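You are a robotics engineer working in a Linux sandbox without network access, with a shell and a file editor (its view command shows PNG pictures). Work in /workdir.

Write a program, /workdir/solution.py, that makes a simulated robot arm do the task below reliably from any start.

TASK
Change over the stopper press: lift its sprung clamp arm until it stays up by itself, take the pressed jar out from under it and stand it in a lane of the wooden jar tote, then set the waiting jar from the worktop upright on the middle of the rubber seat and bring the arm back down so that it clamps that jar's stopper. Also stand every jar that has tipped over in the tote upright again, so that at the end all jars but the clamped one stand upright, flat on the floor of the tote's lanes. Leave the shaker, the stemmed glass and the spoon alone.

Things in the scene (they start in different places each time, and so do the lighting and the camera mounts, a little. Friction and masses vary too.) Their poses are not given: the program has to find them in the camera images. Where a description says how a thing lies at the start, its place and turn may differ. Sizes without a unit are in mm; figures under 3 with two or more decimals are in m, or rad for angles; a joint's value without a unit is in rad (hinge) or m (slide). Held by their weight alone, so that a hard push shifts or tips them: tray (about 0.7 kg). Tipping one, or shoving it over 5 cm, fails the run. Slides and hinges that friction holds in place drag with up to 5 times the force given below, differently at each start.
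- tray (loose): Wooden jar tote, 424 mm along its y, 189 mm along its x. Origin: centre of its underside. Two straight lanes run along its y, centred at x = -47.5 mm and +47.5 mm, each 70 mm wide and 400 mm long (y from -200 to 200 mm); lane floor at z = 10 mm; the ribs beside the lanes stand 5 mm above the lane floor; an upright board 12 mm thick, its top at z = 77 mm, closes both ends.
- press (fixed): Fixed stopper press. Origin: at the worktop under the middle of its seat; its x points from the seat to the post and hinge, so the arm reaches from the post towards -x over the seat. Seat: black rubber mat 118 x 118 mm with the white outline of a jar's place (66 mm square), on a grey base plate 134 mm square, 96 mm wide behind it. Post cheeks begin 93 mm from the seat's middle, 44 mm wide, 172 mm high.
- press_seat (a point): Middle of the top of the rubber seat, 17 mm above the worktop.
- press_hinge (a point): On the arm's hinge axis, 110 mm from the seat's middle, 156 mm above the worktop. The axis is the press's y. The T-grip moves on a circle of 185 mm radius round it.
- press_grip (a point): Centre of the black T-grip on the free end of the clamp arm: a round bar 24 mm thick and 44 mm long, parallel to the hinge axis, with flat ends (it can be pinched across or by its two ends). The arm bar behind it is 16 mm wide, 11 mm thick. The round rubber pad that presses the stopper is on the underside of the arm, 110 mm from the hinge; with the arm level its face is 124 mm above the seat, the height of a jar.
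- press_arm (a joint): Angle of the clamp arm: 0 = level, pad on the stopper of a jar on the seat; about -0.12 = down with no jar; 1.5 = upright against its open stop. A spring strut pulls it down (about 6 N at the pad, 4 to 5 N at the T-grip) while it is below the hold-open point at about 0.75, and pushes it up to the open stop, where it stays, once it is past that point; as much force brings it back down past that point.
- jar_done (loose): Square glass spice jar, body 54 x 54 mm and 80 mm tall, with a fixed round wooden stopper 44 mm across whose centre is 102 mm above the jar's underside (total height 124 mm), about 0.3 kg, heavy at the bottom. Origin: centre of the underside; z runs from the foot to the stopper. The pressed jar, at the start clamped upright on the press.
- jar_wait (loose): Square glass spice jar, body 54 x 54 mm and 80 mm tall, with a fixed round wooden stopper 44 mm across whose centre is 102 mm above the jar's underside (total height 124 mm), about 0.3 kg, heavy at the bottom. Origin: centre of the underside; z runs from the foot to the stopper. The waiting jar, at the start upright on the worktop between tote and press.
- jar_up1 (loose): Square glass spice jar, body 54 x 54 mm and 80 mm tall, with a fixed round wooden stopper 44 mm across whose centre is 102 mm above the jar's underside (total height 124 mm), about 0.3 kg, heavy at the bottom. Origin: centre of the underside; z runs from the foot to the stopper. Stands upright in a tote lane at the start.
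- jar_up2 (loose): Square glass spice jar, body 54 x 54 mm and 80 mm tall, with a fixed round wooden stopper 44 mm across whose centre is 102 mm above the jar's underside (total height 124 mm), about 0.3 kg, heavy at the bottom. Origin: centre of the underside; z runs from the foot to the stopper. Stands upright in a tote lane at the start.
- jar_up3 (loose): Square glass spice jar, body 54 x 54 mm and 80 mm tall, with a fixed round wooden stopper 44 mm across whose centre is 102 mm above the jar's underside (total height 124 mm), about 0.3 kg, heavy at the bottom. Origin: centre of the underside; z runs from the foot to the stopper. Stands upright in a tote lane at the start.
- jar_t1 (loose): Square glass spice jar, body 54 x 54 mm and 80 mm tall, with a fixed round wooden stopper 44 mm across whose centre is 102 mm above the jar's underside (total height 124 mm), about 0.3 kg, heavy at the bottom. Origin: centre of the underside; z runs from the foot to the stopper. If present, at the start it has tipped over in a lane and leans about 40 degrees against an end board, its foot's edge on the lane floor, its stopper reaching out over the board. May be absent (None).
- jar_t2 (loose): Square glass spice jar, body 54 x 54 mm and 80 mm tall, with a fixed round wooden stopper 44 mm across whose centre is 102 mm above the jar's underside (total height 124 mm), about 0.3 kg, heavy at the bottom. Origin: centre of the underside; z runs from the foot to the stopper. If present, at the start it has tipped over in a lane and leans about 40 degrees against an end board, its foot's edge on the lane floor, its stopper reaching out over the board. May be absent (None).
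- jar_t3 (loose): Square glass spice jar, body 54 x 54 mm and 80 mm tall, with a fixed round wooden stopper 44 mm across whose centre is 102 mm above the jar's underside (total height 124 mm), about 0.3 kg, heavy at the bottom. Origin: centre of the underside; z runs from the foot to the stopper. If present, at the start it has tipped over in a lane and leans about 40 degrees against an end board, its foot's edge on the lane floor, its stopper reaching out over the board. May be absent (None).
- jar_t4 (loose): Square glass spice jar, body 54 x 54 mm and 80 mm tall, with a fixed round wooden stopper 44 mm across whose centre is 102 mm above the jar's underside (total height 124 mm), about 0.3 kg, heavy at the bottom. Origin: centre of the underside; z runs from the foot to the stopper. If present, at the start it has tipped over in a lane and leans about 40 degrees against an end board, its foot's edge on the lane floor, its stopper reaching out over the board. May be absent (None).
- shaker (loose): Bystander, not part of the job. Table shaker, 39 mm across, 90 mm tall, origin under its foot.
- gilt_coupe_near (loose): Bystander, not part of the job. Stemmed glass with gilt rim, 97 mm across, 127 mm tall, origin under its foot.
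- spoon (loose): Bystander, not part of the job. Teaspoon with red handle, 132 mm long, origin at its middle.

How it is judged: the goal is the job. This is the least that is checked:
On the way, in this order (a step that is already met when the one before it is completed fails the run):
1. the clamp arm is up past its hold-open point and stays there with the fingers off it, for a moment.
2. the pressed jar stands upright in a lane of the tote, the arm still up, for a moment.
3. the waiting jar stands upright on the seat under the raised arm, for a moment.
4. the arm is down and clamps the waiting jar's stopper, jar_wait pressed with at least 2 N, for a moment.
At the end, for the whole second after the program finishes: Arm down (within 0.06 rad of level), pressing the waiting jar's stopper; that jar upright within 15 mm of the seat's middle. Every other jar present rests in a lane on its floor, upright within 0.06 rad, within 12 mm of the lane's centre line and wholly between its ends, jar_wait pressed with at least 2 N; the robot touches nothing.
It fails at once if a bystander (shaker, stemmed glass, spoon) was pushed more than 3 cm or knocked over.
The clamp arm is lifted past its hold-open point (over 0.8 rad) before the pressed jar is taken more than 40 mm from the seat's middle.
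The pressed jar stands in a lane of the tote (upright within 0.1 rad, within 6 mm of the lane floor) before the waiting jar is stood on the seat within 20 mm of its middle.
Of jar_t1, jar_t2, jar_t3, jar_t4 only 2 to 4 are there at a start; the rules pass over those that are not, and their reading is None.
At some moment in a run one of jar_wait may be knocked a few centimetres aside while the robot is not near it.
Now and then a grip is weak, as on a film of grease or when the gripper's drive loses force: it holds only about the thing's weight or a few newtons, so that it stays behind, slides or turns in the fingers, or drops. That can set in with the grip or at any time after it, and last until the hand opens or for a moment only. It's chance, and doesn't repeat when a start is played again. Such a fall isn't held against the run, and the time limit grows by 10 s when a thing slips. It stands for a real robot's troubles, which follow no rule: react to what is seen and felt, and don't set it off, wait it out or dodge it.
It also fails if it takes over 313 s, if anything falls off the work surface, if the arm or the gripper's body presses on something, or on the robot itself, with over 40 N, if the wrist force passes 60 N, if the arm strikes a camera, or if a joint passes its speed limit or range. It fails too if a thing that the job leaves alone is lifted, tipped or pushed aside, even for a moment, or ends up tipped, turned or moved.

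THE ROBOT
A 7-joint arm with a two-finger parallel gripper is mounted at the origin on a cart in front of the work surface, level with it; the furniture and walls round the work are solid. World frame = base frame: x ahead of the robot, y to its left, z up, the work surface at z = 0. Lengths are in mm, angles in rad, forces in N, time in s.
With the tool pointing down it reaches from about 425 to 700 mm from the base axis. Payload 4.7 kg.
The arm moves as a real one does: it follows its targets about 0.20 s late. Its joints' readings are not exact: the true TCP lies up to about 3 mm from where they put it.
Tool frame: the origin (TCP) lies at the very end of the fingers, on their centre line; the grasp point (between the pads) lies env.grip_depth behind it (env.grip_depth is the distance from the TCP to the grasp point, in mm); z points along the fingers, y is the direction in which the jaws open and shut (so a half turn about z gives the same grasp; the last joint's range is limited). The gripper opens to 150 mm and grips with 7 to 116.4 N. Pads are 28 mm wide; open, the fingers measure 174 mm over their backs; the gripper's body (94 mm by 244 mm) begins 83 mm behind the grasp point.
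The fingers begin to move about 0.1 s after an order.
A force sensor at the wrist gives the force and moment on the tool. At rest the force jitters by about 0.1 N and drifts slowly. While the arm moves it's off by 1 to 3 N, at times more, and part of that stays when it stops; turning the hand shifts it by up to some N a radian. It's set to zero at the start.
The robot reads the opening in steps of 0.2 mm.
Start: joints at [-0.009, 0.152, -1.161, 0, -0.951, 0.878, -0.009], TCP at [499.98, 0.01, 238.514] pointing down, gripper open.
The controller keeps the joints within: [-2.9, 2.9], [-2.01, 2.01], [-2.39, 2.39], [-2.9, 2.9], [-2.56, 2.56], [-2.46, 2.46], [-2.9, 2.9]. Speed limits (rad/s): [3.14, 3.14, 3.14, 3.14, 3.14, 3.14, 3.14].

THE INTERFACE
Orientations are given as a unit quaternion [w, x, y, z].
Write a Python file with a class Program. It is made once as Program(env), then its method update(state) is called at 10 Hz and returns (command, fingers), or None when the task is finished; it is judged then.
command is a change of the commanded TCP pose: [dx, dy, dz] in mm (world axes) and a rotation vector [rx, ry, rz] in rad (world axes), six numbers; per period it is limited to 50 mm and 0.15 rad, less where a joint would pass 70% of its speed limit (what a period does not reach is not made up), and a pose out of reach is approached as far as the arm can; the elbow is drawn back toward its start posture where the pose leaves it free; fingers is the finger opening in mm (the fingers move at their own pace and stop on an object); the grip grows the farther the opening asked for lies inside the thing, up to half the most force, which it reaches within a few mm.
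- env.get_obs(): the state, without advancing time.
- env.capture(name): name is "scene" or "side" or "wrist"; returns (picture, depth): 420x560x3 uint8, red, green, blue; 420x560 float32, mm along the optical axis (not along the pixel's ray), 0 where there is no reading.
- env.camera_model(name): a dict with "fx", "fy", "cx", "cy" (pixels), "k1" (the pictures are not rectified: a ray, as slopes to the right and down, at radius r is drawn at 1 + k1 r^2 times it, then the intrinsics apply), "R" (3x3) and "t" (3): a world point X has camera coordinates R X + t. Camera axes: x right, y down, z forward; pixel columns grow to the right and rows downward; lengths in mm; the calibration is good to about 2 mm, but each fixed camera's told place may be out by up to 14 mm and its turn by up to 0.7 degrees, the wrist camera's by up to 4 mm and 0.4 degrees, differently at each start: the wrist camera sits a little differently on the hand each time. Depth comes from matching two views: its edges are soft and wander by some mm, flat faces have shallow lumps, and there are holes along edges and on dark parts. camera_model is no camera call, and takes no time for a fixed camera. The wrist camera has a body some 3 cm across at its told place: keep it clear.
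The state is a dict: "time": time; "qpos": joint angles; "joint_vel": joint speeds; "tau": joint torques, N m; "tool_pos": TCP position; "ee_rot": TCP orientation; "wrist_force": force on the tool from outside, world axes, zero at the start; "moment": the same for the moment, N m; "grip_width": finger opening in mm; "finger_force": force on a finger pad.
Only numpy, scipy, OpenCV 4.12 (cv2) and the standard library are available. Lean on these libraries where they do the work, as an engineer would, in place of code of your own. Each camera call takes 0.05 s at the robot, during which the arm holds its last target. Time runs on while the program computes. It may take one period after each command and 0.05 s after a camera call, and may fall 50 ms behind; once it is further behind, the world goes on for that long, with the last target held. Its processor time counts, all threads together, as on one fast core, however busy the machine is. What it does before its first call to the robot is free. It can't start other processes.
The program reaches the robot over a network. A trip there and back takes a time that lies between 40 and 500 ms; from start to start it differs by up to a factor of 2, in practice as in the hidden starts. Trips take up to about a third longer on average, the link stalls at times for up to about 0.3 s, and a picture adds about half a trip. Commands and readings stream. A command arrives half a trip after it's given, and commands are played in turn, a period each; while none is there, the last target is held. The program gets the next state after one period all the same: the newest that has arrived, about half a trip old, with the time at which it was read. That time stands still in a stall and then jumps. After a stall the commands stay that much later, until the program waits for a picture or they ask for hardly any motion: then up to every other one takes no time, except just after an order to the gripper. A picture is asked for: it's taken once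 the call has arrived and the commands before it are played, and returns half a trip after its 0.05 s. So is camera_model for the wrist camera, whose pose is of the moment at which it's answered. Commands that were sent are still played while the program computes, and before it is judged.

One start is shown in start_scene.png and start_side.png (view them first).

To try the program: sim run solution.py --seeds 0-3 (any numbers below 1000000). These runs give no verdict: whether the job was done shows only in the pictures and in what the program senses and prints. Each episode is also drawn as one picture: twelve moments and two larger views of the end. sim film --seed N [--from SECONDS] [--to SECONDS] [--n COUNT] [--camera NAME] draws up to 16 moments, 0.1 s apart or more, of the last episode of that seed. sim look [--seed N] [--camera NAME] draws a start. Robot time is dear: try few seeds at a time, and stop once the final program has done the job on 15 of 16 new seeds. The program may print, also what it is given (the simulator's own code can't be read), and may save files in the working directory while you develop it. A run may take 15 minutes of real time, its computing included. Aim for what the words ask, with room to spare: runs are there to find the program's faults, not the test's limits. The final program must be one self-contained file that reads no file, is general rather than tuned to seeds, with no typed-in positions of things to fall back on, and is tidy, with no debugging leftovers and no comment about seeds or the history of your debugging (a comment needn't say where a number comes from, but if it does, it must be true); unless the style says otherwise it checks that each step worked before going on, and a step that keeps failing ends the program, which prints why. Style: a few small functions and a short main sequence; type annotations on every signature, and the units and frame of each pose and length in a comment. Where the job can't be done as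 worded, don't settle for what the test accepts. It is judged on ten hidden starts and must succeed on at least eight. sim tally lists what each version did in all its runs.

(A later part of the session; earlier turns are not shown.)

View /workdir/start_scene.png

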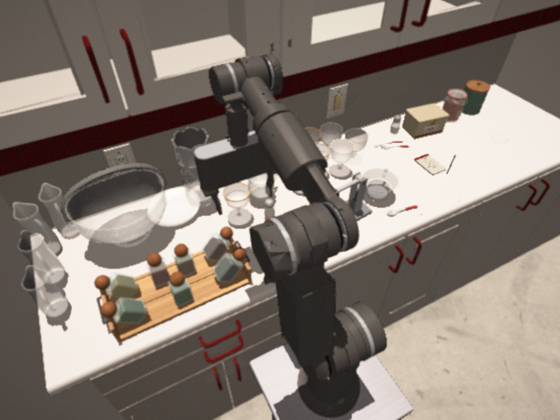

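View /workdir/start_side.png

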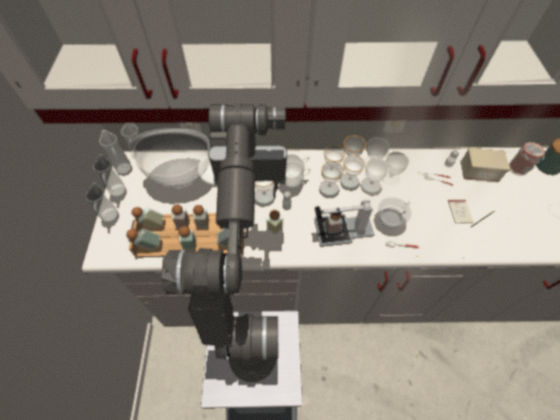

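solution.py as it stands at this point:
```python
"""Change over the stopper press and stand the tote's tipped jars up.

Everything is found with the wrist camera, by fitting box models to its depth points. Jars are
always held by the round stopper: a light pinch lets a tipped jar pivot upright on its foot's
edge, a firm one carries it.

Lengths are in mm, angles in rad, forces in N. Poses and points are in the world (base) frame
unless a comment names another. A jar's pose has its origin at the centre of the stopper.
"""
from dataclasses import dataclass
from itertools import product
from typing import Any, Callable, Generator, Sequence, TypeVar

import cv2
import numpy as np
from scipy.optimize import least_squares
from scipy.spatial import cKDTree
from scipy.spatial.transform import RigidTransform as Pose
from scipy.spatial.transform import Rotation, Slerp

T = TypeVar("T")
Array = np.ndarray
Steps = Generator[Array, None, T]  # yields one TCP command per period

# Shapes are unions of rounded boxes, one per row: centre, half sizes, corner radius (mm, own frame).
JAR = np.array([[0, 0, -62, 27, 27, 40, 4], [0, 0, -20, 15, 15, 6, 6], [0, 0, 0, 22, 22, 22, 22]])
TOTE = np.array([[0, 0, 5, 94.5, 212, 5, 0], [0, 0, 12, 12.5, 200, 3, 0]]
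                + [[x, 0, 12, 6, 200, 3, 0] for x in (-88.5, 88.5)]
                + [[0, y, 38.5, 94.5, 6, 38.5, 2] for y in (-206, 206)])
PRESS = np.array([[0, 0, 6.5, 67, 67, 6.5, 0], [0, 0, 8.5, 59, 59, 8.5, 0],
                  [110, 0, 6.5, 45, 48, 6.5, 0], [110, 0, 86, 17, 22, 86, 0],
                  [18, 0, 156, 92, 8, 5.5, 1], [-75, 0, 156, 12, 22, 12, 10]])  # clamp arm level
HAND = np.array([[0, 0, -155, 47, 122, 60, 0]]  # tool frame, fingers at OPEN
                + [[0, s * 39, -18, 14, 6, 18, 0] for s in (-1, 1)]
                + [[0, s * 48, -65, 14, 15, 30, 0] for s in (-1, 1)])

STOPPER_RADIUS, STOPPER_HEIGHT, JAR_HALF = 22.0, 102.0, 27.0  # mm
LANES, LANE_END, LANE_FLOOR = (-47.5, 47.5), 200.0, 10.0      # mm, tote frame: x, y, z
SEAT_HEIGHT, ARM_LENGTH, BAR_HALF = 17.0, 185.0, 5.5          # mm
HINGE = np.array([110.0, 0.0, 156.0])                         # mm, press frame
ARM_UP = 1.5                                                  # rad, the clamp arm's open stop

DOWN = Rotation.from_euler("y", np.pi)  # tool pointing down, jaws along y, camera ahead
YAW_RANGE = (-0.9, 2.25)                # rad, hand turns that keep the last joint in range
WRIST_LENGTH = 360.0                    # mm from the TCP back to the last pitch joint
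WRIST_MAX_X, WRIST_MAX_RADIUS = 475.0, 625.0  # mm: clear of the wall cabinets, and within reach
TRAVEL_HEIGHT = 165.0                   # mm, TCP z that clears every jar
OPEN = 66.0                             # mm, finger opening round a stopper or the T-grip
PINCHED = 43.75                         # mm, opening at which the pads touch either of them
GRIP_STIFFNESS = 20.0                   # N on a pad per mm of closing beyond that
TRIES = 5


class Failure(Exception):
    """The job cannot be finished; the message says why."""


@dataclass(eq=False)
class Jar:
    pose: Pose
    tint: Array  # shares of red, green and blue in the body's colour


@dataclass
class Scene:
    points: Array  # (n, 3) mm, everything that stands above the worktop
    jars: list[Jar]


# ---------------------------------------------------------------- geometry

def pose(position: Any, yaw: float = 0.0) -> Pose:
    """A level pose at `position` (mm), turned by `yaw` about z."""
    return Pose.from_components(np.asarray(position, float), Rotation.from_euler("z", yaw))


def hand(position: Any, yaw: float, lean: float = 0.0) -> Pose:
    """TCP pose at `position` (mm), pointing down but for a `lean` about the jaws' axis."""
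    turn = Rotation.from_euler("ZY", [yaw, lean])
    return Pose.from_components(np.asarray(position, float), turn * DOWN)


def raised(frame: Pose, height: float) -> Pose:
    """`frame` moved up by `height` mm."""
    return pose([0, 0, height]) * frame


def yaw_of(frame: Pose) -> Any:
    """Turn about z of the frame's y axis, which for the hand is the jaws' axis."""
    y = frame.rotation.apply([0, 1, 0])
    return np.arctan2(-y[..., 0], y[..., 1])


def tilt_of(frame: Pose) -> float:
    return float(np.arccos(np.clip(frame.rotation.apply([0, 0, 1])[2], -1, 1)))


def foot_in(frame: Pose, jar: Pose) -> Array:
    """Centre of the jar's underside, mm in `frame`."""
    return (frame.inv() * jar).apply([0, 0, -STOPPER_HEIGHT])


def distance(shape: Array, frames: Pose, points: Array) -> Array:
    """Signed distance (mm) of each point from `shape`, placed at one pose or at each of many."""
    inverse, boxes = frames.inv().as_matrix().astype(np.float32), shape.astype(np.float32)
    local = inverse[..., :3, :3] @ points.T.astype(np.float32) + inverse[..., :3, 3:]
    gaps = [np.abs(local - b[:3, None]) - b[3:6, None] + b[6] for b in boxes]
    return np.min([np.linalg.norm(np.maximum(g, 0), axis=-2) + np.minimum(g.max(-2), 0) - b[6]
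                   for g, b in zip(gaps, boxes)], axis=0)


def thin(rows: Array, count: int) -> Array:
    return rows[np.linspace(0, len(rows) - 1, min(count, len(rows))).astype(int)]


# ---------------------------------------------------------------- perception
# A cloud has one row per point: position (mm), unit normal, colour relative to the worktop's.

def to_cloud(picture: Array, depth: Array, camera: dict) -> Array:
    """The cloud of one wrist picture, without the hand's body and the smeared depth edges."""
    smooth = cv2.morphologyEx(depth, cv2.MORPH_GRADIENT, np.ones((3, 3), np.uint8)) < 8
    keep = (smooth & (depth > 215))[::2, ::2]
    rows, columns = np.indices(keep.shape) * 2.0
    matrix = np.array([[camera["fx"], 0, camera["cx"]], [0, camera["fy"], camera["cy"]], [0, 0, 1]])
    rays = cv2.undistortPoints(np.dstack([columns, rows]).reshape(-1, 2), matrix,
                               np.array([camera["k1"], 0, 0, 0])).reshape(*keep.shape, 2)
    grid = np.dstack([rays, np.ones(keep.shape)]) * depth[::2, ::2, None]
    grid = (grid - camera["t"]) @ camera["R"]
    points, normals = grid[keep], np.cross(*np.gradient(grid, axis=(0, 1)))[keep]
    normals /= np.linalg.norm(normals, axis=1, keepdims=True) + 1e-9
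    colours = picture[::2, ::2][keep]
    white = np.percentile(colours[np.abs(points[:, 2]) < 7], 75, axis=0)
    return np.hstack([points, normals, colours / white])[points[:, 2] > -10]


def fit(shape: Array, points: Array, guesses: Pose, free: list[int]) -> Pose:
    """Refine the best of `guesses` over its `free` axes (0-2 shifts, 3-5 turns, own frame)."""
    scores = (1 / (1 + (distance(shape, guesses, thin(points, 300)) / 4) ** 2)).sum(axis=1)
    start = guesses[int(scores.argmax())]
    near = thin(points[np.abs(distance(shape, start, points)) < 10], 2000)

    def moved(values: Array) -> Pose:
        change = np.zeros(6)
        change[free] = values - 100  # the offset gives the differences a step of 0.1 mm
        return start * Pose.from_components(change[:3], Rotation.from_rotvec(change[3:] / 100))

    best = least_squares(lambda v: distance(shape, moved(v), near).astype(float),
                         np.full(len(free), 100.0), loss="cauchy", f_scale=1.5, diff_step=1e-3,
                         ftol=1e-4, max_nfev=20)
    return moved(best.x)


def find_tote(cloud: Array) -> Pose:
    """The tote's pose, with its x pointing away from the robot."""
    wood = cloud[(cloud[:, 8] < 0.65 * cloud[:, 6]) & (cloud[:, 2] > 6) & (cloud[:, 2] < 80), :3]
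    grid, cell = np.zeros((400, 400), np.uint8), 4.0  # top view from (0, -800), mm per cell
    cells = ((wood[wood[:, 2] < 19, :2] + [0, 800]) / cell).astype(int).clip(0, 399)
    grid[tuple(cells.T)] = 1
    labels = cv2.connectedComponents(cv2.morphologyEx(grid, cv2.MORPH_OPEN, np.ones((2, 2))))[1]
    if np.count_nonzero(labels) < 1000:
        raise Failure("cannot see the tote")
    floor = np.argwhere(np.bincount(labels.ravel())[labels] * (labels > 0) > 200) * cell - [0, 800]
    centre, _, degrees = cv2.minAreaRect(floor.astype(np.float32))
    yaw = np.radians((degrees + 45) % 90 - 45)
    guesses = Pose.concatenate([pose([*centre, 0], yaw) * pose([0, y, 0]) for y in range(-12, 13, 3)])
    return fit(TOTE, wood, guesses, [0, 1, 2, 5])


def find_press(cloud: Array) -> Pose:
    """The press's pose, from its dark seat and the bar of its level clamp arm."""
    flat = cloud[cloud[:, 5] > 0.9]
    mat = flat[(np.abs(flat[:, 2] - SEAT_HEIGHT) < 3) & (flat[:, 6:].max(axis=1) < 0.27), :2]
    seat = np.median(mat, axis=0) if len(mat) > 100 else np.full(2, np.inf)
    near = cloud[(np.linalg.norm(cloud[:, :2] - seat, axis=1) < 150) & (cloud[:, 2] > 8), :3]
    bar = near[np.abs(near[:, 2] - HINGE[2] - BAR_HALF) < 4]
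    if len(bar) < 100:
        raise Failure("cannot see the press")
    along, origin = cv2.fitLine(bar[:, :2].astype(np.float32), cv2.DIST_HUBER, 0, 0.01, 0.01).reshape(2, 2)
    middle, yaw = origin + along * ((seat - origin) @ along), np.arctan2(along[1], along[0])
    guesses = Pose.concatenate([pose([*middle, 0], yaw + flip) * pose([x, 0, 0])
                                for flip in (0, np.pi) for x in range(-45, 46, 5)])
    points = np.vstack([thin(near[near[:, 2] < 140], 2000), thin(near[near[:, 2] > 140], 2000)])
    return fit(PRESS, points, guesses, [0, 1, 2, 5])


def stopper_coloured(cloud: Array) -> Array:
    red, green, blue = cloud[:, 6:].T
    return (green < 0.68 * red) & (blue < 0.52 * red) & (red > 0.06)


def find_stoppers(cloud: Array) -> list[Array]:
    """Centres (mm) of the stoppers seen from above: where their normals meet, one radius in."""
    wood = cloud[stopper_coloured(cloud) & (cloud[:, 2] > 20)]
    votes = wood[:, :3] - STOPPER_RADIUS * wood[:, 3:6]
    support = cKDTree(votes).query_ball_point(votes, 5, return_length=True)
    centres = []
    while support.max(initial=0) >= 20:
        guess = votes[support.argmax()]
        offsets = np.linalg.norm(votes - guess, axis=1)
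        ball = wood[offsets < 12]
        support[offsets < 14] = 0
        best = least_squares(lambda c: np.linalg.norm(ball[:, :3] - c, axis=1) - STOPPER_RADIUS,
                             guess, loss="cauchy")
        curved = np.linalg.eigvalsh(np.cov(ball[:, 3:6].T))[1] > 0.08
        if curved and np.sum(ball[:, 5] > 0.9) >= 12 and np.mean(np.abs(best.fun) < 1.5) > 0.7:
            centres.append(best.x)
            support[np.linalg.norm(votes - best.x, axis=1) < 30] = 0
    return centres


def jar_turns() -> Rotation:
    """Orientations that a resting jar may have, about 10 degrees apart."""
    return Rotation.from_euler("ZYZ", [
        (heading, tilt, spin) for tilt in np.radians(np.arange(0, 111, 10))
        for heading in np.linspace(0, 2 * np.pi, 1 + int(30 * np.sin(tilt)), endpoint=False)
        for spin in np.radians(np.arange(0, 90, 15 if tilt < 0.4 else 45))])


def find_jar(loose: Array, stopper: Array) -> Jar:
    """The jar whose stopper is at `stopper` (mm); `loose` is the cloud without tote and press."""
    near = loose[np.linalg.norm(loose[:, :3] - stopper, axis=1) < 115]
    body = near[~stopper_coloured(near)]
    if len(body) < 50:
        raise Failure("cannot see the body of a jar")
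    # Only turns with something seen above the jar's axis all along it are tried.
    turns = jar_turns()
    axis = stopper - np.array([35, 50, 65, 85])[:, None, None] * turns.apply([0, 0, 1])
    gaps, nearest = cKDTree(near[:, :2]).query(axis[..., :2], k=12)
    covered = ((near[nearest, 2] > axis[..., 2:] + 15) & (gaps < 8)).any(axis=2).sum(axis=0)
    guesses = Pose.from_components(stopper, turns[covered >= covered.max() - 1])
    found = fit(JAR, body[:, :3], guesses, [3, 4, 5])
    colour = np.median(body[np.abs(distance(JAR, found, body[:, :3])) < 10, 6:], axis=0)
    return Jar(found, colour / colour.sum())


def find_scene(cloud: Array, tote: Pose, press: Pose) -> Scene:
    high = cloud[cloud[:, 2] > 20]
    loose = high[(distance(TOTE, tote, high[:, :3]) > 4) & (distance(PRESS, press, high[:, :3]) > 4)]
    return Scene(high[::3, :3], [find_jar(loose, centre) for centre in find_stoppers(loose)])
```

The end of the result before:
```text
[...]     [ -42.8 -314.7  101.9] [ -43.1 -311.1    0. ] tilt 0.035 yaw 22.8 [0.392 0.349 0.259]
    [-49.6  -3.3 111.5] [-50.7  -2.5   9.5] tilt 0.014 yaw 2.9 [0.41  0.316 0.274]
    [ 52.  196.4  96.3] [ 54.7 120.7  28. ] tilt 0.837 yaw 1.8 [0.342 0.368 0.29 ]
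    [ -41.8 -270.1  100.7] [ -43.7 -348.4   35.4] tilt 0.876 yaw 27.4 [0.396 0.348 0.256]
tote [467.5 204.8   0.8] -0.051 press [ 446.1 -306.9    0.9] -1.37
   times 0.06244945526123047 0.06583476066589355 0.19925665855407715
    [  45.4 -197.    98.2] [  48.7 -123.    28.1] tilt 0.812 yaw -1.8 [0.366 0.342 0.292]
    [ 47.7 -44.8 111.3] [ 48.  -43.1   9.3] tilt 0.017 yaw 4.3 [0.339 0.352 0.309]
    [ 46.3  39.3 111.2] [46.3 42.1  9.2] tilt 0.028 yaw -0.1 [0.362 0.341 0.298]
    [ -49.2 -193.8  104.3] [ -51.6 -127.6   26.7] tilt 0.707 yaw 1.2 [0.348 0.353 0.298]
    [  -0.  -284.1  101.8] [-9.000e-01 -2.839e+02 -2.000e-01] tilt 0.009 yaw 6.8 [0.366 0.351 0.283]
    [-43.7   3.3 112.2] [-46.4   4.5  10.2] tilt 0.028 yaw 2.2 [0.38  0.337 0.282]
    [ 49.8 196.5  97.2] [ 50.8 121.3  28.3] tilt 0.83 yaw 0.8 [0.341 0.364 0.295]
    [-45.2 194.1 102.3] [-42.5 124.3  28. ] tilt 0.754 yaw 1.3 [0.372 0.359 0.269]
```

```bash
cd /workdir; python3 - <<'E'
s=open('solution.py').read()
a=s.index('def find_scene(')
s=s[:a]+'''def find_scene(cloud: Array, tote: Pose, press: Pose) -> Scene:
    high = cloud[cloud[:, 2] > 20]
    loose = high[(distance(TOTE, tote, high[:, :3]) > 4) & (distance(PRESS, press, high[:, :3]) > 4)]
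    jars = [find_jar(loose, centre) for centre in find_stoppers(loose)]
    rest = high[:, :3]
    for jar in jars:
        rest = rest[distance(JAR, jar.pose, rest) > 9]
    solid = cKDTree(rest).query(rest[::4], k=8)[0][:, -1] < 5
    return Scene(rest[::4][solid], jars)


def clamp_angle(cloud: Array, press: Pose) -> float:
    """Angle of the clamp arm from a view of the seat. Its spring leaves it either down or up."""
    x, y, z = press.inv().apply(cloud[:, :3]).T
    strip = (x > -58) & (x < -38) & (np.abs(y) < 6)
    bar = strip & (z > 128) & (z < 200)
    if bar.sum() < 15:
        return ARM_UP
    return float(np.median(np.arctan2(z[bar] - HINGE[2] - BAR_HALF, HINGE[0] - x[bar])))


# ---------------------------------------------------------------- planning

def obstacles(scene: Scene, but: Jar) -> Array:
    """Points (mm) on everything in the scene but one jar."""
    body = np.array(list(product(*[np.linspace(-1, 1, 5)] * 3))) * JAR[0, 3:6] + JAR[0, :3]
    stopper = jar_turns()[::6].apply([0, 0, STOPPER_RADIUS])
    outline = np.vstack([body, stopper])
    return np.vstack([scene.points] + [jar.pose.apply(outline) for jar in scene.jars if jar is not but])


def stands_in_lane(jar: Pose, tote: Pose) -> bool:
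    x, y, z = foot_in(tote, jar)
    return bool(tilt_of(jar) < UPRIGHT and np.abs(x - np.array(LANES)).min() < 9
                and abs(y) < LANE_END - JAR_HALF + 4 and abs(z - LANE_FLOOR) < 4.5)


def in_tote(jar: Pose, tote: Pose) -> bool:
    middle = (tote.inv() * jar).apply(JAR[0, :3])
    return bool(np.all(np.abs(middle[:2]) < TOTE[0, 3:5]))


def free_place(tote: Pose, others: list[Pose], wish: Array) -> Pose:
    """A jar's pose in a lane, near `wish` (xy in mm, tote frame) and with room on both sides."""
    places = np.array(list(product(LANES, np.arange(-170.0, 171.0, 2))))
    axis = np.linspace([0, 0, 0], [0, 0, -STOPPER_HEIGHT], 4)
    taken = np.vstack([(tote.inv() * jar).apply(axis)[:, :2] for jar in others])
    gap = np.minimum(np.abs(places[:, None] - taken).max(axis=2).min(axis=1) - 2 * JAR_HALF,
                     LANE_END - JAR_HALF - np.abs(places[:, 1]))
    cost = np.linalg.norm(places - wish, axis=1) - 6 * np.minimum(gap, 18) + 1e4 * (gap < 7)
    if gap[cost.argmin()] < 7:
        raise Failure("no room left in the tote")
    return tote * pose([*places[cost.argmin()], LANE_FLOOR + STOPPER_HEIGHT])


def tipping_axis(jar: Pose) -> Array:
    """The level unit axis about which the jar has tipped."""
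    axis = np.cross([0, 0, 1], jar.rotation.apply([0, 0, 1]))
    return axis / np.linalg.norm(axis)


def righting(jar: Pose, share: float = 1.0) -> Pose:
    """The motion that turns a jar `share` of the way upright about its foot's lowest edge."""
    if tilt_of(jar) < UPRIGHT:
        return Pose.identity()
    axis = tipping_axis(jar)
    downhill = np.cross(axis, jar.rotation.apply([0, 0, 1]))
    edge = jar.apply([0, 0, -STOPPER_HEIGHT]) + JAR_HALF * downhill
    turn = Rotation.from_rotvec(-share * tilt_of(jar) * axis)
    return pose(edge) * Pose.from_rotation(turn) * pose(-edge)


def pivoted(hands: Pose, jar: Pose, share: float = 1.0) -> Pose:
    """Where the grasp point's frame goes during `righting`: a tipped jar turns between the pads."""
    slip = share * tilt_of(jar) * (tilt_of(jar) > TIPPED)
    side = np.sign(hands.rotation.apply([0, 1, 0]) @ tipping_axis(jar))
    return righting(jar, share) * hands * Pose.from_rotation(
        Rotation.from_rotvec(np.multiply.outer(side * slip, [0, 1, 0])))


def awkwardness(tcps: Pose, points: Array) -> Array:
    """For each TCP pose, how far (mm, weighted) it comes too near `points` or strains the arm."""
    near = points[np.linalg.norm(points - tcps.translation.mean(axis=0), axis=1) < 210]
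    clearance = distance(HAND, tcps, thin(near, 1200)).min(axis=1, initial=15)
    wrist = tcps.apply([0, 0, -WRIST_LENGTH])
    strain = (np.maximum(wrist[:, 0] - WRIST_MAX_X, 0)
              + np.maximum(np.hypot(wrist[:, 0], wrist[:, 1]) - WRIST_MAX_RADIUS, 0))
    wound_up = (yaw_of(tcps) < YAW_RANGE[0]) | (yaw_of(tcps) > YAW_RANGE[1])
    return 0.3 * (15 - clearance) ** 2 + strain + 1e4 * wound_up


def plan_grasp(jar: Pose, goal: Pose, points: Array, tcp: Pose) -> tuple[Pose, Pose]:
    """The grasp point's frame for taking `jar` by its stopper, and for leaving it at `goal`.

    `points` (mm) are obstacles; `tcp` is the TCP's pose in the grasp point's frame.
    """
    if tilt_of(jar) > TIPPED:
        axis = tipping_axis(jar)
        yaws = np.arctan2(-axis[0], axis[1]) + np.array([0, np.pi])
    else:
        yaws = np.radians(np.arange(-45, 121, 15))
    angles = np.array(list(product(yaws, (-0.4, -0.2, 0, 0.2, 0.4), (-0.2, -0.1, 0, 0.1, 0.2))))
    starts = Pose.from_components(jar.translation, Rotation.from_euler("ZYX", angles) * DOWN)
    stood, ups = righting(jar) * jar, pivoted(starts, jar)
    cost = (awkwardness(starts * tcp, points) + 15 * np.abs(angles[:, 1:]).sum(axis=1)
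            + 2 * np.abs(yaw_of(starts) - np.pi / 2))
    if tilt_of(jar) > TIPPED:
        cost += awkwardness(ups * tcp, points)
    least_turn = (yaw_of(goal) - yaw_of(stood) + np.pi / 4) % (np.pi / 2) - np.pi / 4
    options = []
    for turn in least_turn + np.array([-np.pi / 2, 0, np.pi / 2]):
        ends = pose(goal.translation, turn) * pose(-stood.translation) * ups
        total = (cost + awkwardness(ends * tcp, points) + 8 * abs(turn)
                 + 6 * np.abs(yaw_of(ends) - np.pi / 2))
        options.append((total.min(), starts[int(total.argmin())], ends[int(total.argmin())]))
    return min(options, key=lambda option: option[0])[1:]


def carry_height(start: Pose, goal: Pose, points: Array) -> float:
    """The least stopper height (mm) at which a jar clears `points` on a straight way to `goal`."""
    way = np.linspace(start.translation[:2], goal.translation[:2], 40)
    from_ends = np.linalg.norm(way[:, None] - way[[0, -1]], axis=2).min(axis=1)
    gaps, nearest = cKDTree(way).query(points[:, :2])
    under = points[gaps < JAR_HALF + np.minimum(5 + from_ends[nearest] / 3, 22)]
    floors = [frame.translation[2] - STOPPER_HEIGHT for frame in (start, goal)]
    return float(max(under[:, 2].max(initial=0), *floors) + STOPPER_HEIGHT + 20)


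# ---------------------------------------------------------------- robot

class Robot:
    """Guarded motion, the fingers and the wrist camera."""

    def __init__(self, env: Any) -> None:
        self.env = env
        self.state: dict = env.get_obs()
        self.target = self.measured()    # the commanded TCP pose
        self.fingers = OPEN              # mm, the commanded opening
        self.holding = False
        self.camera_error = np.zeros(3)  # mm, tool frame

    def measured(self) -> Pose:
        return Pose.from_components(self.state["tool_pos"],
                                    Rotation.from_quat(self.state["ee_rot"], scalar_first=True))

    def wait(self, periods: int) -> Steps[None]:
        for _ in range(periods):
            yield np.zeros(6)

    def settle(self) -> Steps[None]:
        """Wait until the commands sent are played and the arm is at rest."""
        self.env.camera_model("wrist")  # answered only after the commands before it
        yield from self.wait(2)
        for _ in range(10):
            before = self.state
            yield from self.wait(1)
            step = np.linalg.norm(self.state["tool_pos"] - before["tool_pos"])
            if self.state["time"] > before["time"] + 0.05 and step < 0.5:
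                return

    def glide(self, path: Sequence[Pose], speed: float) -> Steps[None]:
        """Ease through the TCP poses of `path` at a mean `speed` (mm/s; a radian counts 250 mm)."""
        knots = Pose.concatenate([self.target, *path])
        places, turns = knots.translation, knots.rotation
        lengths = np.maximum(np.linalg.norm(np.diff(places, axis=0), axis=1),
                             250 * (turns[1:] * turns[:-1].inv()).magnitude())
        marks = np.concatenate([[0], np.cumsum(lengths + 1e-3)])
        slerp = Slerp(marks, turns)
        for phase in np.linspace(0, np.pi, int(marks[-1] / speed / PERIOD) + 4)[1:]:
            mark = marks[-1] * ((1 - np.cos(phase)) / 2)
            last = self.target
            self.target = Pose.from_components([np.interp(mark, marks, c) for c in places.T], slerp(mark))
            yield np.concatenate([self.target.translation - last.translation,
                                  (self.target.rotation * last.rotation.inv()).as_rotvec()])

    def move(self, path: Sequence[Pose], speed: float = 200.0, settle: bool = False,
             limit: float = 22.0) -> Steps[None]:
        """`glide`, but stop if the grip is lost or the wrist force changes by `limit` N."""
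        before, empty = self.state["wrist_force"], 0
        for command in chain(self.glide(path, speed), self.settle() if settle else ()):
            yield command
            empty = empty + 1 if self.holding and self.state["finger_force"] < 0.5 else 0
            if np.linalg.norm(self.state["wrist_force"] - before) > limit:
                yield from self.glide([self.measured()], 200.0)
                raise Contact("the hand met resistance")
            if empty > 1:
                raise Mishap("it slipped out of the fingers")

    def travel(self, goal: Pose, settle: bool = False) -> Steps[None]:
        """Go to the TCP pose `goal` without coming lower than TRAVEL_HEIGHT on the way."""
        if self.target.translation[2] < TRAVEL_HEIGHT - 1:
            yield from self.move([backed_off(self.target)], 150.0)
        yield from self.move([goal], settle=settle)

    def pinch(self, force: float) -> Steps[None]:
        """Close on a stopper or the T-grip with about `force` N on each pad."""
        self.fingers = PINCHED - force / GRIP_STIFFNESS
        for _ in range(4):
            yield from self.wait(2)
            yield from self.settle()
            felt = self.state["finger_force"]
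            if self.state["grip_width"] > PINCHED + 4:
                break
            self.holding = felt > 1
            if 0.6 * force < felt < 1.6 * force or (self.holding and force > 10):
                return
            self.fingers += np.clip((felt - force) / GRIP_STIFFNESS, -0.5, 0.5)
        if not self.holding:
            raise Mishap("the fingers missed their hold")

    def let_go(self) -> Steps[None]:
        self.fingers, self.holding = OPEN, False
        yield from self.wait(3)
        yield from self.settle()

    def look(self, view: Pose) -> Steps[Array]:
        """The wrist camera's cloud from the TCP pose `view`, with the fingers shut out of its way."""
        if self.target.translation[2] < TRAVEL_HEIGHT - 1:
            yield from self.move([backed_off(self.target)], 150.0)
        self.fingers = 4.0
        yield from self.move([view], settle=True)
        self.target = self.measured()
        cloud = to_cloud(*self.env.capture("wrist"), self.env.camera_model("wrist"))
        cloud[:, :3] -= view.rotation.apply(self.camera_error)
        return cloud


# ---------------------------------------------------------------- the job

class Program:
    def __init__(self, env: Any) -> None:
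        self.robot = Robot(env)
        self.tcp = pose([0, 0, env.grip_depth])  # the TCP in the grasp point's frame
        self.tote = self.press = Pose.identity()
        self.scene: Scene | None = None          # None once a jar has been touched
        self.waiting: Jar                        # the waiting jar as last seen
        self.jar_count = 0
        self.steps = self.run()

    def update(self, state: dict) -> tuple[Array, float] | None:
        self.robot.state = state
        try:
            return next(self.steps), self.robot.fingers
        except StopIteration:
            print("done")
        except Failure as failure:
            print(f"gave up: {failure}")
        return None

    def run(self) -> Steps[None]:
        yield from self.survey()
        yield from self.achieve("raise the clamp arm", self.raise_clamp)
        yield from self.achieve("stand the tipped jars up", self.tidy_tote)
        yield from self.achieve("put the pressed jar in the tote", self.fill_tote)
        yield from self.achieve("seat the waiting jar", self.load_press)
        yield from self.achieve("clamp the jar", self.lower_clamp)

    def achieve(self, what: str, step: Callable[[], Steps[bool]]) -> Steps[None]:
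        """Repeat `step`, which looks and then acts, until it sees that nothing is left to do."""
        reason = "it is still not in place"
        for _ in range(TRIES):
            try:
                if (yield from step()):
                    return
            except Mishap as mishap:
                reason, self.scene = str(mishap), None
                print(f"{what}: {reason}")
                yield from self.robot.let_go()
                yield from self.leave_clamp()
        raise Failure(f"cannot {what}: {reason}")

    # Looking

    def sweep(self, stations: Array) -> Steps[Array]:
        """One cloud from views along the worktop, at the TCP y of `stations` (mm)."""
        clouds = []
        for y in stations:
            clouds.append((yield from self.robot.look(sweep_view(y))))
        return np.vstack(clouds)

    def look_at_seat(self) -> Steps[Array]:
        return (yield from self.robot.look(close_view(self.press.translation, 220, yaw_of(self.press) + np.pi)))

    def survey(self) -> Steps[None]:
        """Find the tote, the press and the jars, and the error in the camera's told place."""
        robot = self.robot
        yield from robot.move([sweep_view(-190)], settle=True)
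        robot.target = robot.measured()
        cloud = yield from self.sweep(np.linspace(-380, 280, 5))
        standing = [centre for centre in find_stoppers(cloud) if centre[2] > STOPPER_HEIGHT + 5]
        if not standing:
            raise Failure("cannot see any upright jar in the tote")
        # The error turns with the hand, so one stopper seen at two hand turns gives it.
        mark = min(standing, key=lambda centre: centre[0])
        view = close_view(mark, 225, np.pi / 2)
        shifts = [centre - mark for centre in find_stoppers((yield from robot.look(view)))]
        shift = min(shifts, key=np.linalg.norm, default=np.full(3, np.inf))
        if np.linalg.norm(shift) > 18:
            raise Failure("the wrist camera's views do not agree")
        ahead = sweep_view(0).rotation.as_matrix()
        table = np.median(cloud[np.abs(cloud[:, 2]) < 8, 2])
        robot.camera_error = np.linalg.solve(
            np.vstack([(view.rotation.as_matrix() - ahead)[:2], ahead[2]]), [*shift[:2], table])
        cloud[:, :3] -= ahead @ robot.camera_error
        self.tote, self.press = find_tote(cloud), find_press(cloud)
        self.scene = find_scene(cloud, self.tote, self.press)
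        outside = [jar for jar in self.scene.jars if not in_tote(jar.pose, self.tote)]
        if not outside:
            raise Failure("cannot see the waiting jar")
        self.waiting = max(outside, key=lambda jar: self.off_seat(jar.pose))
        self.jar_count = len(self.scene.jars) - len(outside) + 2

    def current_scene(self) -> Steps[Scene]:
        """The scene with the clamp arm up, looked at afresh if a jar has been touched."""
        if self.scene is None:
            stations = np.linspace(self.tote.translation[1] + 20, self.press.translation[1] + 90, 4)
            cloud = np.vstack([(yield from self.sweep(stations)), (yield from self.look_at_seat())])
            scene = find_scene(cloud, self.tote, self.press)
            if len(scene.jars) != self.jar_count:
                raise Mishap(f"{len(scene.jars)} jars are in sight instead of {self.jar_count}")
            arm = np.array(list(product([85], [-22, 0, 22], np.arange(160, 360, 8))))  # press frame
            self.scene = Scene(np.vstack([scene.points, self.press.apply(arm)]), scene.jars)
            self.waiting = self.recognise_waiting(scene)
        return self.scene

    def recognise_waiting(self, scene: Scene) -> Jar:
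        """The jar outside the tote that is most like the waiting one in place and colour."""
        last = self.waiting
        outside = [jar for jar in scene.jars if not in_tote(jar.pose, self.tote)]
        if not outside:
            raise Mishap("the waiting jar is not in sight")
        return min(outside, key=lambda jar: np.linalg.norm(jar.tint - last.tint) / 0.03
                   + np.linalg.norm(jar.pose.translation - last.pose.translation) / 50)

    def off_seat(self, jar: Pose) -> float:
        """Distance (mm) of a jar's foot from the middle of the seat."""
        return float(np.linalg.norm(foot_in(self.press, jar) - [0, 0, SEAT_HEIGHT]))

    # Jars

    def move_jar(self, scene: Scene, jar: Jar, goal: Pose) -> Steps[None]:
        """Take a jar by its stopper, pivot it upright if it has tipped, and stand it at `goal`."""
        robot, points = self.robot, obstacles(scene, jar)
        grasp, release = plan_grasp(jar.pose, goal, points, self.tcp)
        self.scene, robot.fingers = None, OPEN
        yield from robot.travel(backed_off(grasp * self.tcp))
        lying = jar.pose.translation[2] < 85  # the hand's body then comes down among the jars
        yield from robot.move([grasp * self.tcp], 30.0 if lying else 80.0, settle=True)
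        if tilt_of(jar.pose) > TIPPED:
            yield from robot.pinch(PIVOT_FORCE)
            arc = [pivoted(grasp, jar.pose, share) * self.tcp for share in np.linspace(0.1, 1, 10)]
            yield from robot.move([raised(knot, -1) for knot in arc], 50.0)
        yield from robot.pinch(CARRY_FORCE)
        stood = righting(jar.pose) * jar.pose
        height = carry_height(stood, goal, points)
        yield from robot.move([raised(robot.target, height - stood.translation[2])], 120.0, settle=True)
        yield from robot.move([raised(release * self.tcp, height - goal.translation[2])])
        yield from robot.move([raised(release * self.tcp, 20)], 120.0)
        with suppress(Contact):  # a jar that has slid in the fingers lands early
            yield from robot.move([raised(release * self.tcp, -1)], 18.0, settle=True, limit=9.0)
        yield from robot.let_go()
        jar.pose = goal

    def stow(self, scene: Scene, jars: list[Jar]) -> Steps[bool]:
        """Stand `jars` in the lanes, packed away from the press. True if there are none."""
        away = -np.sign(self.tote.inv().apply(self.press.translation)[1])
        for jar in sorted(jars, key=lambda jar: -away * foot_in(self.tote, jar.pose)[1]):
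            wish = foot_in(self.tote, righting(jar.pose) * jar.pose)[:2] + [0, 40 * away]
            others = [other.pose for other in scene.jars if other is not jar]
            yield from self.move_jar(scene, jar, free_place(self.tote, others, wish))
        return not jars

    def tidy_tote(self) -> Steps[bool]:
        scene = yield from self.current_scene()
        return (yield from self.stow(scene, [
            jar for jar in scene.jars
            if in_tote(jar.pose, self.tote) and not stands_in_lane(jar.pose, self.tote)]))

    def fill_tote(self) -> Steps[bool]:
        if not (yield from self.tidy_tote()):
            return False
        return (yield from self.stow(self.scene, [
            jar for jar in self.scene.jars
            if not in_tote(jar.pose, self.tote) and jar is not self.waiting]))

    def load_press(self) -> Steps[bool]:
        if not (yield from self.fill_tote()):
            return False
        scene, jar = self.scene, self.waiting
        if tilt_of(jar.pose) < UPRIGHT and self.off_seat(jar.pose) < 7:
            return True
        if tilt_of(jar.pose) < TIPPED:  # it may have been knocked aside since it was seen
            cloud = yield from self.robot.look(close_view(jar.pose.translation, 180, np.pi / 2))
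            jar.pose = self.recognise_waiting(find_scene(cloud, self.tote, self.press)).pose
        yield from self.move_jar(scene, jar, self.press * pose([0, 0, SEAT_HEIGHT + STOPPER_HEIGHT]))
        return False

    # The clamp arm

    def at_grip(self, angle: float) -> Pose:
        """TCP pose that pinches the T-grip by its ends when the clamp arm is at `angle`."""
        grip = HINGE + ARM_LENGTH * np.array([-np.cos(angle), 0, np.sin(angle)])  # mm, press frame
        return self.press * hand(grip - [0, 0, 15], np.pi)

    def leave_clamp(self) -> Steps[None]:
        """Draw the open hand up and away from wherever the clamp arm may be."""
        x, _, z = self.press.inv().apply(self.robot.target.translation)
        if -120 < x and z < 205:
            yield from self.robot.move([raised(self.robot.target, 210 - z)], 120.0)
        if x > 25:
            back = pose(self.press.rotation.apply([20 - x, 0, 0]))
            yield from self.robot.move([back * self.robot.target], 120.0)

    def swing_clamp(self, start: float, end: float, approach: Array) -> Steps[None]:
        """Take the T-grip at angle `start`, coming from `approach` (mm off it), and lead it to `end`."""
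        robot = self.robot
        robot.fingers = OPEN
        yield from robot.travel(pose(approach) * self.at_grip(start))
        yield from robot.move([self.at_grip(start)], 70.0, settle=True)
        yield from robot.pinch(CLAMP_FORCE)
        angles = np.linspace(start, end, 25)
        yield from robot.move([self.at_grip(angle) for angle in angles[1:-4]], 90.0, settle=True)
        yield from robot.move([self.at_grip(angle) for angle in angles[-4:]], 35.0, settle=True)
        yield from robot.let_go()
        yield from self.leave_clamp()

    def raise_clamp(self) -> Steps[bool]:
        angle = clamp_angle((yield from self.look_at_seat()), self.press)
        if angle < ARM_UP:
            yield from self.swing_clamp(angle, ARM_UP - 0.07, np.array([0, 0, 65]))
        return angle == ARM_UP

    def lower_clamp(self) -> Steps[bool]:
        angle = clamp_angle((yield from self.look_at_seat()), self.press)
        if angle == ARM_UP:
            yield from self.swing_clamp(ARM_UP, 0.03, self.press.rotation.apply([-70, 0, 0]))
        elif abs(angle) > 0.04:
            print(f"the clamp arm rests at {angle:.2f} rad: it has missed the stopper")
            yield from self.achieve("raise the clamp arm", self.raise_clamp)
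            self.scene = None
            yield from self.achieve("seat the waiting jar", self.load_press)
        return abs(angle) <= 0.04
'''
s=s.replace('''def yaw_of(''','''def backed_off(tcp: Pose) -> Pose:
    """A TCP pose drawn back along the fingers to TRAVEL_HEIGHT."""
    return tcp * pose([0, 0, (TRAVEL_HEIGHT - tcp.translation[2]) / tcp.rotation.apply([0, 0, 1])[2]])


def sweep_view(y: float) -> Pose:
    """TCP pose at `y` (mm) from which the camera sees the worktop's whole working depth."""
    return hand([410, y, 255], 0.0, -0.15)


def close_view(point: Array, height: float, yaw: float) -> Pose:
    """TCP pose at z = `height` (mm) that shows `point` (mm) beside the camera's bracket."""
    return pose([*point[:2], height], yaw) * hand([-15, -55, 0], 0.0)


def yaw_of(''')
s=s.replace("from dataclasses","from contextlib import suppress\nfrom dataclasses").replace("import product","import chain, product")
s=s.replace('''TRIES = 5
''','''PIVOT_FORCE, CLAMP_FORCE, CARRY_FORCE = 4.5, 20.0, 35.0  # N on a pad
UPRIGHT, TIPPED = 0.065, 0.2            # rad of tilt as seen: flat on its foot below, pivoted above
PERIOD = 0.1                            # s
TRIES = 7
''')
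s=s.replace('''@dataclass(eq=False)''','''class Mishap(Failure):
    """One try went wrong; another may work."""


class Contact(Mishap):
    """A move was stopped by the wrist force."""


@dataclass(eq=False)''')
open('solution.py','w').write(s)
E
cat > dev/wrap.py <<'E'

# ---- dev wrapper
import pickle as _pk, time as _t, os as _os
_P=Program
def _d(p): return f"{p.translation.round(1)} yaw {float(yaw_of(p)):.2f} z {p.rotation.apply([0,0,1]).round(2)}"
_pg=plan_grasp
def plan_grasp(jar,goal,points,tcp):
    t=_t.process_time();g,r=_pg(jar,goal,points,tcp)
    cl=[distance(HAND,x*tcp,points).min().round() for x in (g,r)]
    print(f"  [{_S.robot.state['time']:.0f}] jar tilt {tilt_of(jar):.2f} grasp",_d(g),'->',_d(r),'clr',cl[0],cl[1],'h',round(carry_height(righting(jar)*jar,goal,points)-102),f'cpu {_t.process_time()-t:.2f}');return g,r
_fs=find_scene
def find_scene(c,tote,press):
    s=_fs(c,tote,press)
    print(f"  [{_S.robot.state['time']:.0f}] scene",' '.join(("%s(%.0f,%.0f,%.0f|%.2f)"%(('T',*foot_in(tote,j.pose),tilt_of(j.pose)) if in_tote(j.pose,tote) else ('P',*foot_in(press,j.pose),tilt_of(j.pose)))) for j in s.jars));return s
_ca=clamp_angle
def clamp_angle(c,p):
    a=_ca(c,p);print(f"  [{_S.robot.state['time']:.0f}] clamp {a:.3f}");return a
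class _Env:
    def __init__(s,e): s.e=e;s.views=[];s.grip_depth=e.grip_depth;s.last=None
    def get_obs(s): return s.e.get_obs()
    def capture(s,n): s.last=s.e.capture(n);return s.last
    def camera_model(s,n):
        m=s.e.camera_model(n)
        if s.last is not None:
            _pk.dump(('view',s.last,m,_S.robot.state),_S.f);s.last=None;_S.f.flush()
        return m
class Program(_P):
    def __init__(s,env):
        global _S;_S=s
        s.fn='/workdir/dev/r_%d.pkl'%(_t.time()*1000%1e9);s.f=open(s.fn,'wb');print(s.fn)
        super().__init__(_Env(env))
    def survey(s):
        yield from super().survey()
        print('  cam',s.robot.camera_error.round(1),'tote',_d(s.tote),'press',_d(s.press))
        _pk.dump(('cal',s.robot.camera_error,s.tote.as_matrix(),s.press.as_matrix()),s.f)
    def update(s,st):
        r=super().update(st)
        _pk.dump(('st',st,s.robot.target.as_matrix(),s.robot.fingers),s.f);s.f.flush()
        return r
E
cat > dev/go.sh <<'E'
cd /workdir; cat solution.py dev/wrap.py $2 > dev/_run.py; sim run dev/_run.py --seeds $1
E
cat >> dev/v.py <<'E'
def rec(fn):
    o=[]
    with open(f'dev/r_{fn}.pkl','rb') as f:
        while True:
            try:o.append(pickle.load(f))
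            except Exception: return o
def trace(fn,a,b,k=1):
    for r in [r for r in rec(fn) if r[0]=='st' and a<=r[1]['time']<=b][::k]:
        st=r[1];print(f"{st['time']:.1f}",r[2][:3,3].round(1),st['tool_pos'].round(1),'F',st['wrist_force'].round(1),f"cmd {r[3]:.1f} w {st['grip_width']:.1f} ff {st['finger_force']:.1f}")
E
sh dev/go.sh 1
```

```text
seed 1: stopped at 279.19 s: the program stopped with an error, or used up its computing time (279.19 s, 1.97 s of it while the program computed)
  peaks (forces smoothed over 0.04 s; joint_speed as a share of its limit): {'wrist_N': 44.47, 'joint_speed': 0.47}
  printed:
    Traceback (most recent call last):
      File "/workdir/dev/_run.py", line 741, in update
        r=super().update(st)
      File "/workdir/dev/_run.py", line 505, in update
        return next(self.steps), self.robot.fingers
               ~~~~^^^^^^^^^^^^
      File "/workdir/dev/_run.py", line 516, in run
        yield from self.achieve("put the pressed jar in the tote", self.fill_tote)
      File "/workdir/dev/_run.py", line 525, in achieve
        if (yield from step()):
            ^^^^^^^^^^^^^^^^^
      File "/workdir/dev/_run.py", line 642, in fill_tote
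        if not (yield from self.tidy_tote()):
                ^^^^^^^^^^^^^^^^^^^^^^^^^^^
      File "/workdir/dev/_run.py", line 636, in tidy_tote
        scene = yield from self.current_scene()
                ^^^^^^^^^^^^^^^^^^^^^^^^^^^^^^^
      File "/workdir/dev/_run.py", line 579, in current_scene
        cloud = np.vstack([(yield from self.sweep(stations)), (yield from self.look_at_seat())])
                            ^^^^^^^^^^^^^^^^^^^^^^^^^^^^^^^
      File "/workdir/dev/_run.py", line 540, in sweep
        clouds.append((yield from self.robot.look(sweep_view(y))))
                       ^^^^^^^^^^^^^^^^^^^^^^^^^^^^^^^^^^^^^^^^^
      File "/workdir/dev/_run.py", line 485, in look
        cloud = to_cloud(*self.env.capture("wrist"), self.env.camera_model("wrist"))
                                                     ~~~~~~~~~~~~~~~~~~~~~^^^^^^^^^
      File "/workdir/dev/_run.py", line 729, in camera_model
        _pk.dump(('view',s.last,m,_S.robot.state),_S.f);s.last=None;_S.f.flush()
        ~~~~~~~~^^^^^^^^^^^^^^^^^^^^^^^^^^^^^^^^^^^^^^^
    OSError: [Errno 27] File too large
    /workdir/dev/r_215633899.pkl
      [15] scene T(50,-124,29|0.83) P(-239,56,-0|0.01) T(50,-42,9|0.01) T(-46,-123,29|0.83) T(53,43,9|0.02) T(-51,-0,10|0.03) T(49,121,28|0.83) T(-53,125,27|0.73)
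      cam [ 3.5  3.5 -0.3] tote [477.4 281.6   0.5] yaw 0.09 z [0. 0. 1.] press [ 4.200e+02 -2.716e+02  3.000e-01] yaw -1.53 z [0. 0. 1.]
      [19] clamp 0.000
      [30] clamp 1.500
      [30] jar tilt 0.73 grasp [412.7 468.7 103.7] yaw 1.58 z [-0.  0. -1.] -> [415.6 430.4 112.5] yaw 1.62 z [-0.  0. -1.] clr 14.0 23.0 h 31 cpu 0.02
      [44] jar tilt 0.83 grasp [505.9 480.7  98.1] yaw 1.65 z [ 0.17  0.22 -0.96] -> [510.3 437.4 112.5] yaw 1.50 z [ 0.11  0.2  -0.97] clr 3.0 11.0 h 31 cpu 0.02
      [55] jar tilt 0.83 grasp [451.   79.9  98.8] yaw 1.67 z [ 0.02 -0.2  -0.98] -> [437.3 201.4 112.5] yaw 1.68 z [ 0.02 -0.2  -0.98] clr 9.0 21.0 h 31 cpu 0.02
      [67] jar tilt 0.83 grasp [544.   88.3  98. ] yaw 1.72 z [ 0.22 -0.37 -0.9 ] -> [535.6 170.6 112.5] yaw 1.84 z [ 0.16 -0.36 -0.92] clr 2.0 20.0 h 31 cpu 0.02
      [91] scene T(48,-113,9|0.01) T(51,-43,9|0.01) T(-50,-74,10|0.02) T(53,43,9|0.02) P(-197,21,0|0.04) T(-50,-1,10|0.01) P(2,-7,18|0.04) T(-48,153,10|0.01) T(47,153,9|0.01)
      [91] jar tilt 0.04 grasp [ 416.2 -270.8  119.9] yaw 1.57 z [ 0.  0. -1.] -> [444.7 123.8 112.5] yaw 1.61 z [-0.  0. -1.] clr 38.0 27.0 h 144 cpu 0.10
      [115] scene T(48,-113,9|0.02) T(52,-43,9|0.02) T(-49,-152,10|0.03) T(-49,-74,10|0.01) T(53,42,9|0.02) P(-196,22,0|0.03) T(-48,154,9|0.01) T(-51,-104,116|1.62) T(47,153,9|0.02)
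      [115] jar tilt 1.62 grasp [428.5 274.6 112.1] yaw 1.65 z [-0.  0. -1.] -> [430.3 275.1 112.5] yaw 1.66 z [-0.  0. -1.] clr 14.0 14.0 h 154 cpu 0.02
      [144] scene T(48,-113,9|0.01) T(50,-43,9|0.01) T(-57,-201,50|0.92) T(52,43,9|0.02) T(-50,-172,10|0.03) P(-197,22,0|0.03) T(-48,153,9|0.00) T(-53,43,37|1.57) T(47,153,8|0.01)
      [144] jar tilt 1.57 grasp [436.3 218.5  37.6] yaw 1.77 z [ 0.23 -0.16 -0.96] -> [422.6 356.7 112.5] yaw 1.86 z [ 0.02 -0.2  -0.98] clr 8.0 27.0 h 31 cpu 0.02
      [162] jar tilt 0.92 grasp [442.  157.3 112.5] yaw 1.55 z [ 0.  0. -1.] -> [439.6 177.5 112.5] yaw 1.61 z [ 0.  0. -1.] clr 14.0 16.0 h 154 cpu 0.02
    put the pressed jar in the tote: it slipped out of the fingers
      [181] scene T(48,-113,9|0.01) T(51,-43,9|0.02) T(-49,82,10|0.03) T(-47,-74,10|0.03) T(53,42,9|0.02) T(-51,-170,10|0.02) P(-197,21,0|0.03) T(-45,51,100|1.46) T(46,153,9|0.03)
      [181] jar tilt 1.46 grasp [416.6 428.7 111.8] yaw 1.69 z [-0.  0. -1.] -> [429.5 283.1 112.5] yaw 2.08 z [-0. -0. -1.] clr 14.0 21.0 h 131 cpu 0.02
    put the pressed jar in the tote: the hand met resistance
      [209] scene T(49,-113,9|0.02) T(51,-42,9|0.02) T(-47,-87,10|0.01) T(54,42,9|0.02) T(-95,71,15|0.03) T(-51,-169,10|0.02) T(-54,-115,53|0.95) P(-196,21,0|0.03) T(47,152,8|0.01)
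      [209] jar tilt 0.03 grasp [379.6 343.3 117.4] yaw 1.83 z [-0.  0. -1.] -> [419.5 388.6 112.5] yaw 1.62 z [-0.  0. -1.] clr 66.0 24.0 h 35 cpu 0.11
      [219] jar tilt 0.95 grasp [435.  244.9 112.4] yaw 1.57 z [-0.1  0.  -1. ] -> [431.4 263.2 112.5] yaw 1.58 z [-0.06  0.   -1.  ] clr 15.0 15.0 h 154 cpu 0.02
      [245] scene T(52,-137,9|0.03) T(52,-68,9|0.03) T(-37,-231,49|0.90) P(-334,118,37|0.74) T(-48,53,10|0.03) T(-37,25,50|0.92) T(50,18,9|0.04) T(39,126,9|0.02) P(-197,22,0|0.03)
      [245] jar tilt 0.92 grasp [409.9 379.4 112.3] yaw 1.93 z [ 0.09  0.03 -1.  ] -> [418.2 402.5 112.5] yaw 1.62 z [ 0.06  0.01 -1.  ] clr 13.0 15.0 h 154 cpu 0.02
      [261] jar tilt 0.90 grasp [455.7 127.8 112.2] yaw 1.74 z [ 0.23 -0.36 -0.9 ] -> [442.6 145.7 112.5] yaw 1.53 z [ 0.15 -0.39 -0.91] clr 10.0 13.0 h 155 cpu 0.02
seed 1 drawn, picture: /workdir/pics/film_10_1.png
1 run
```

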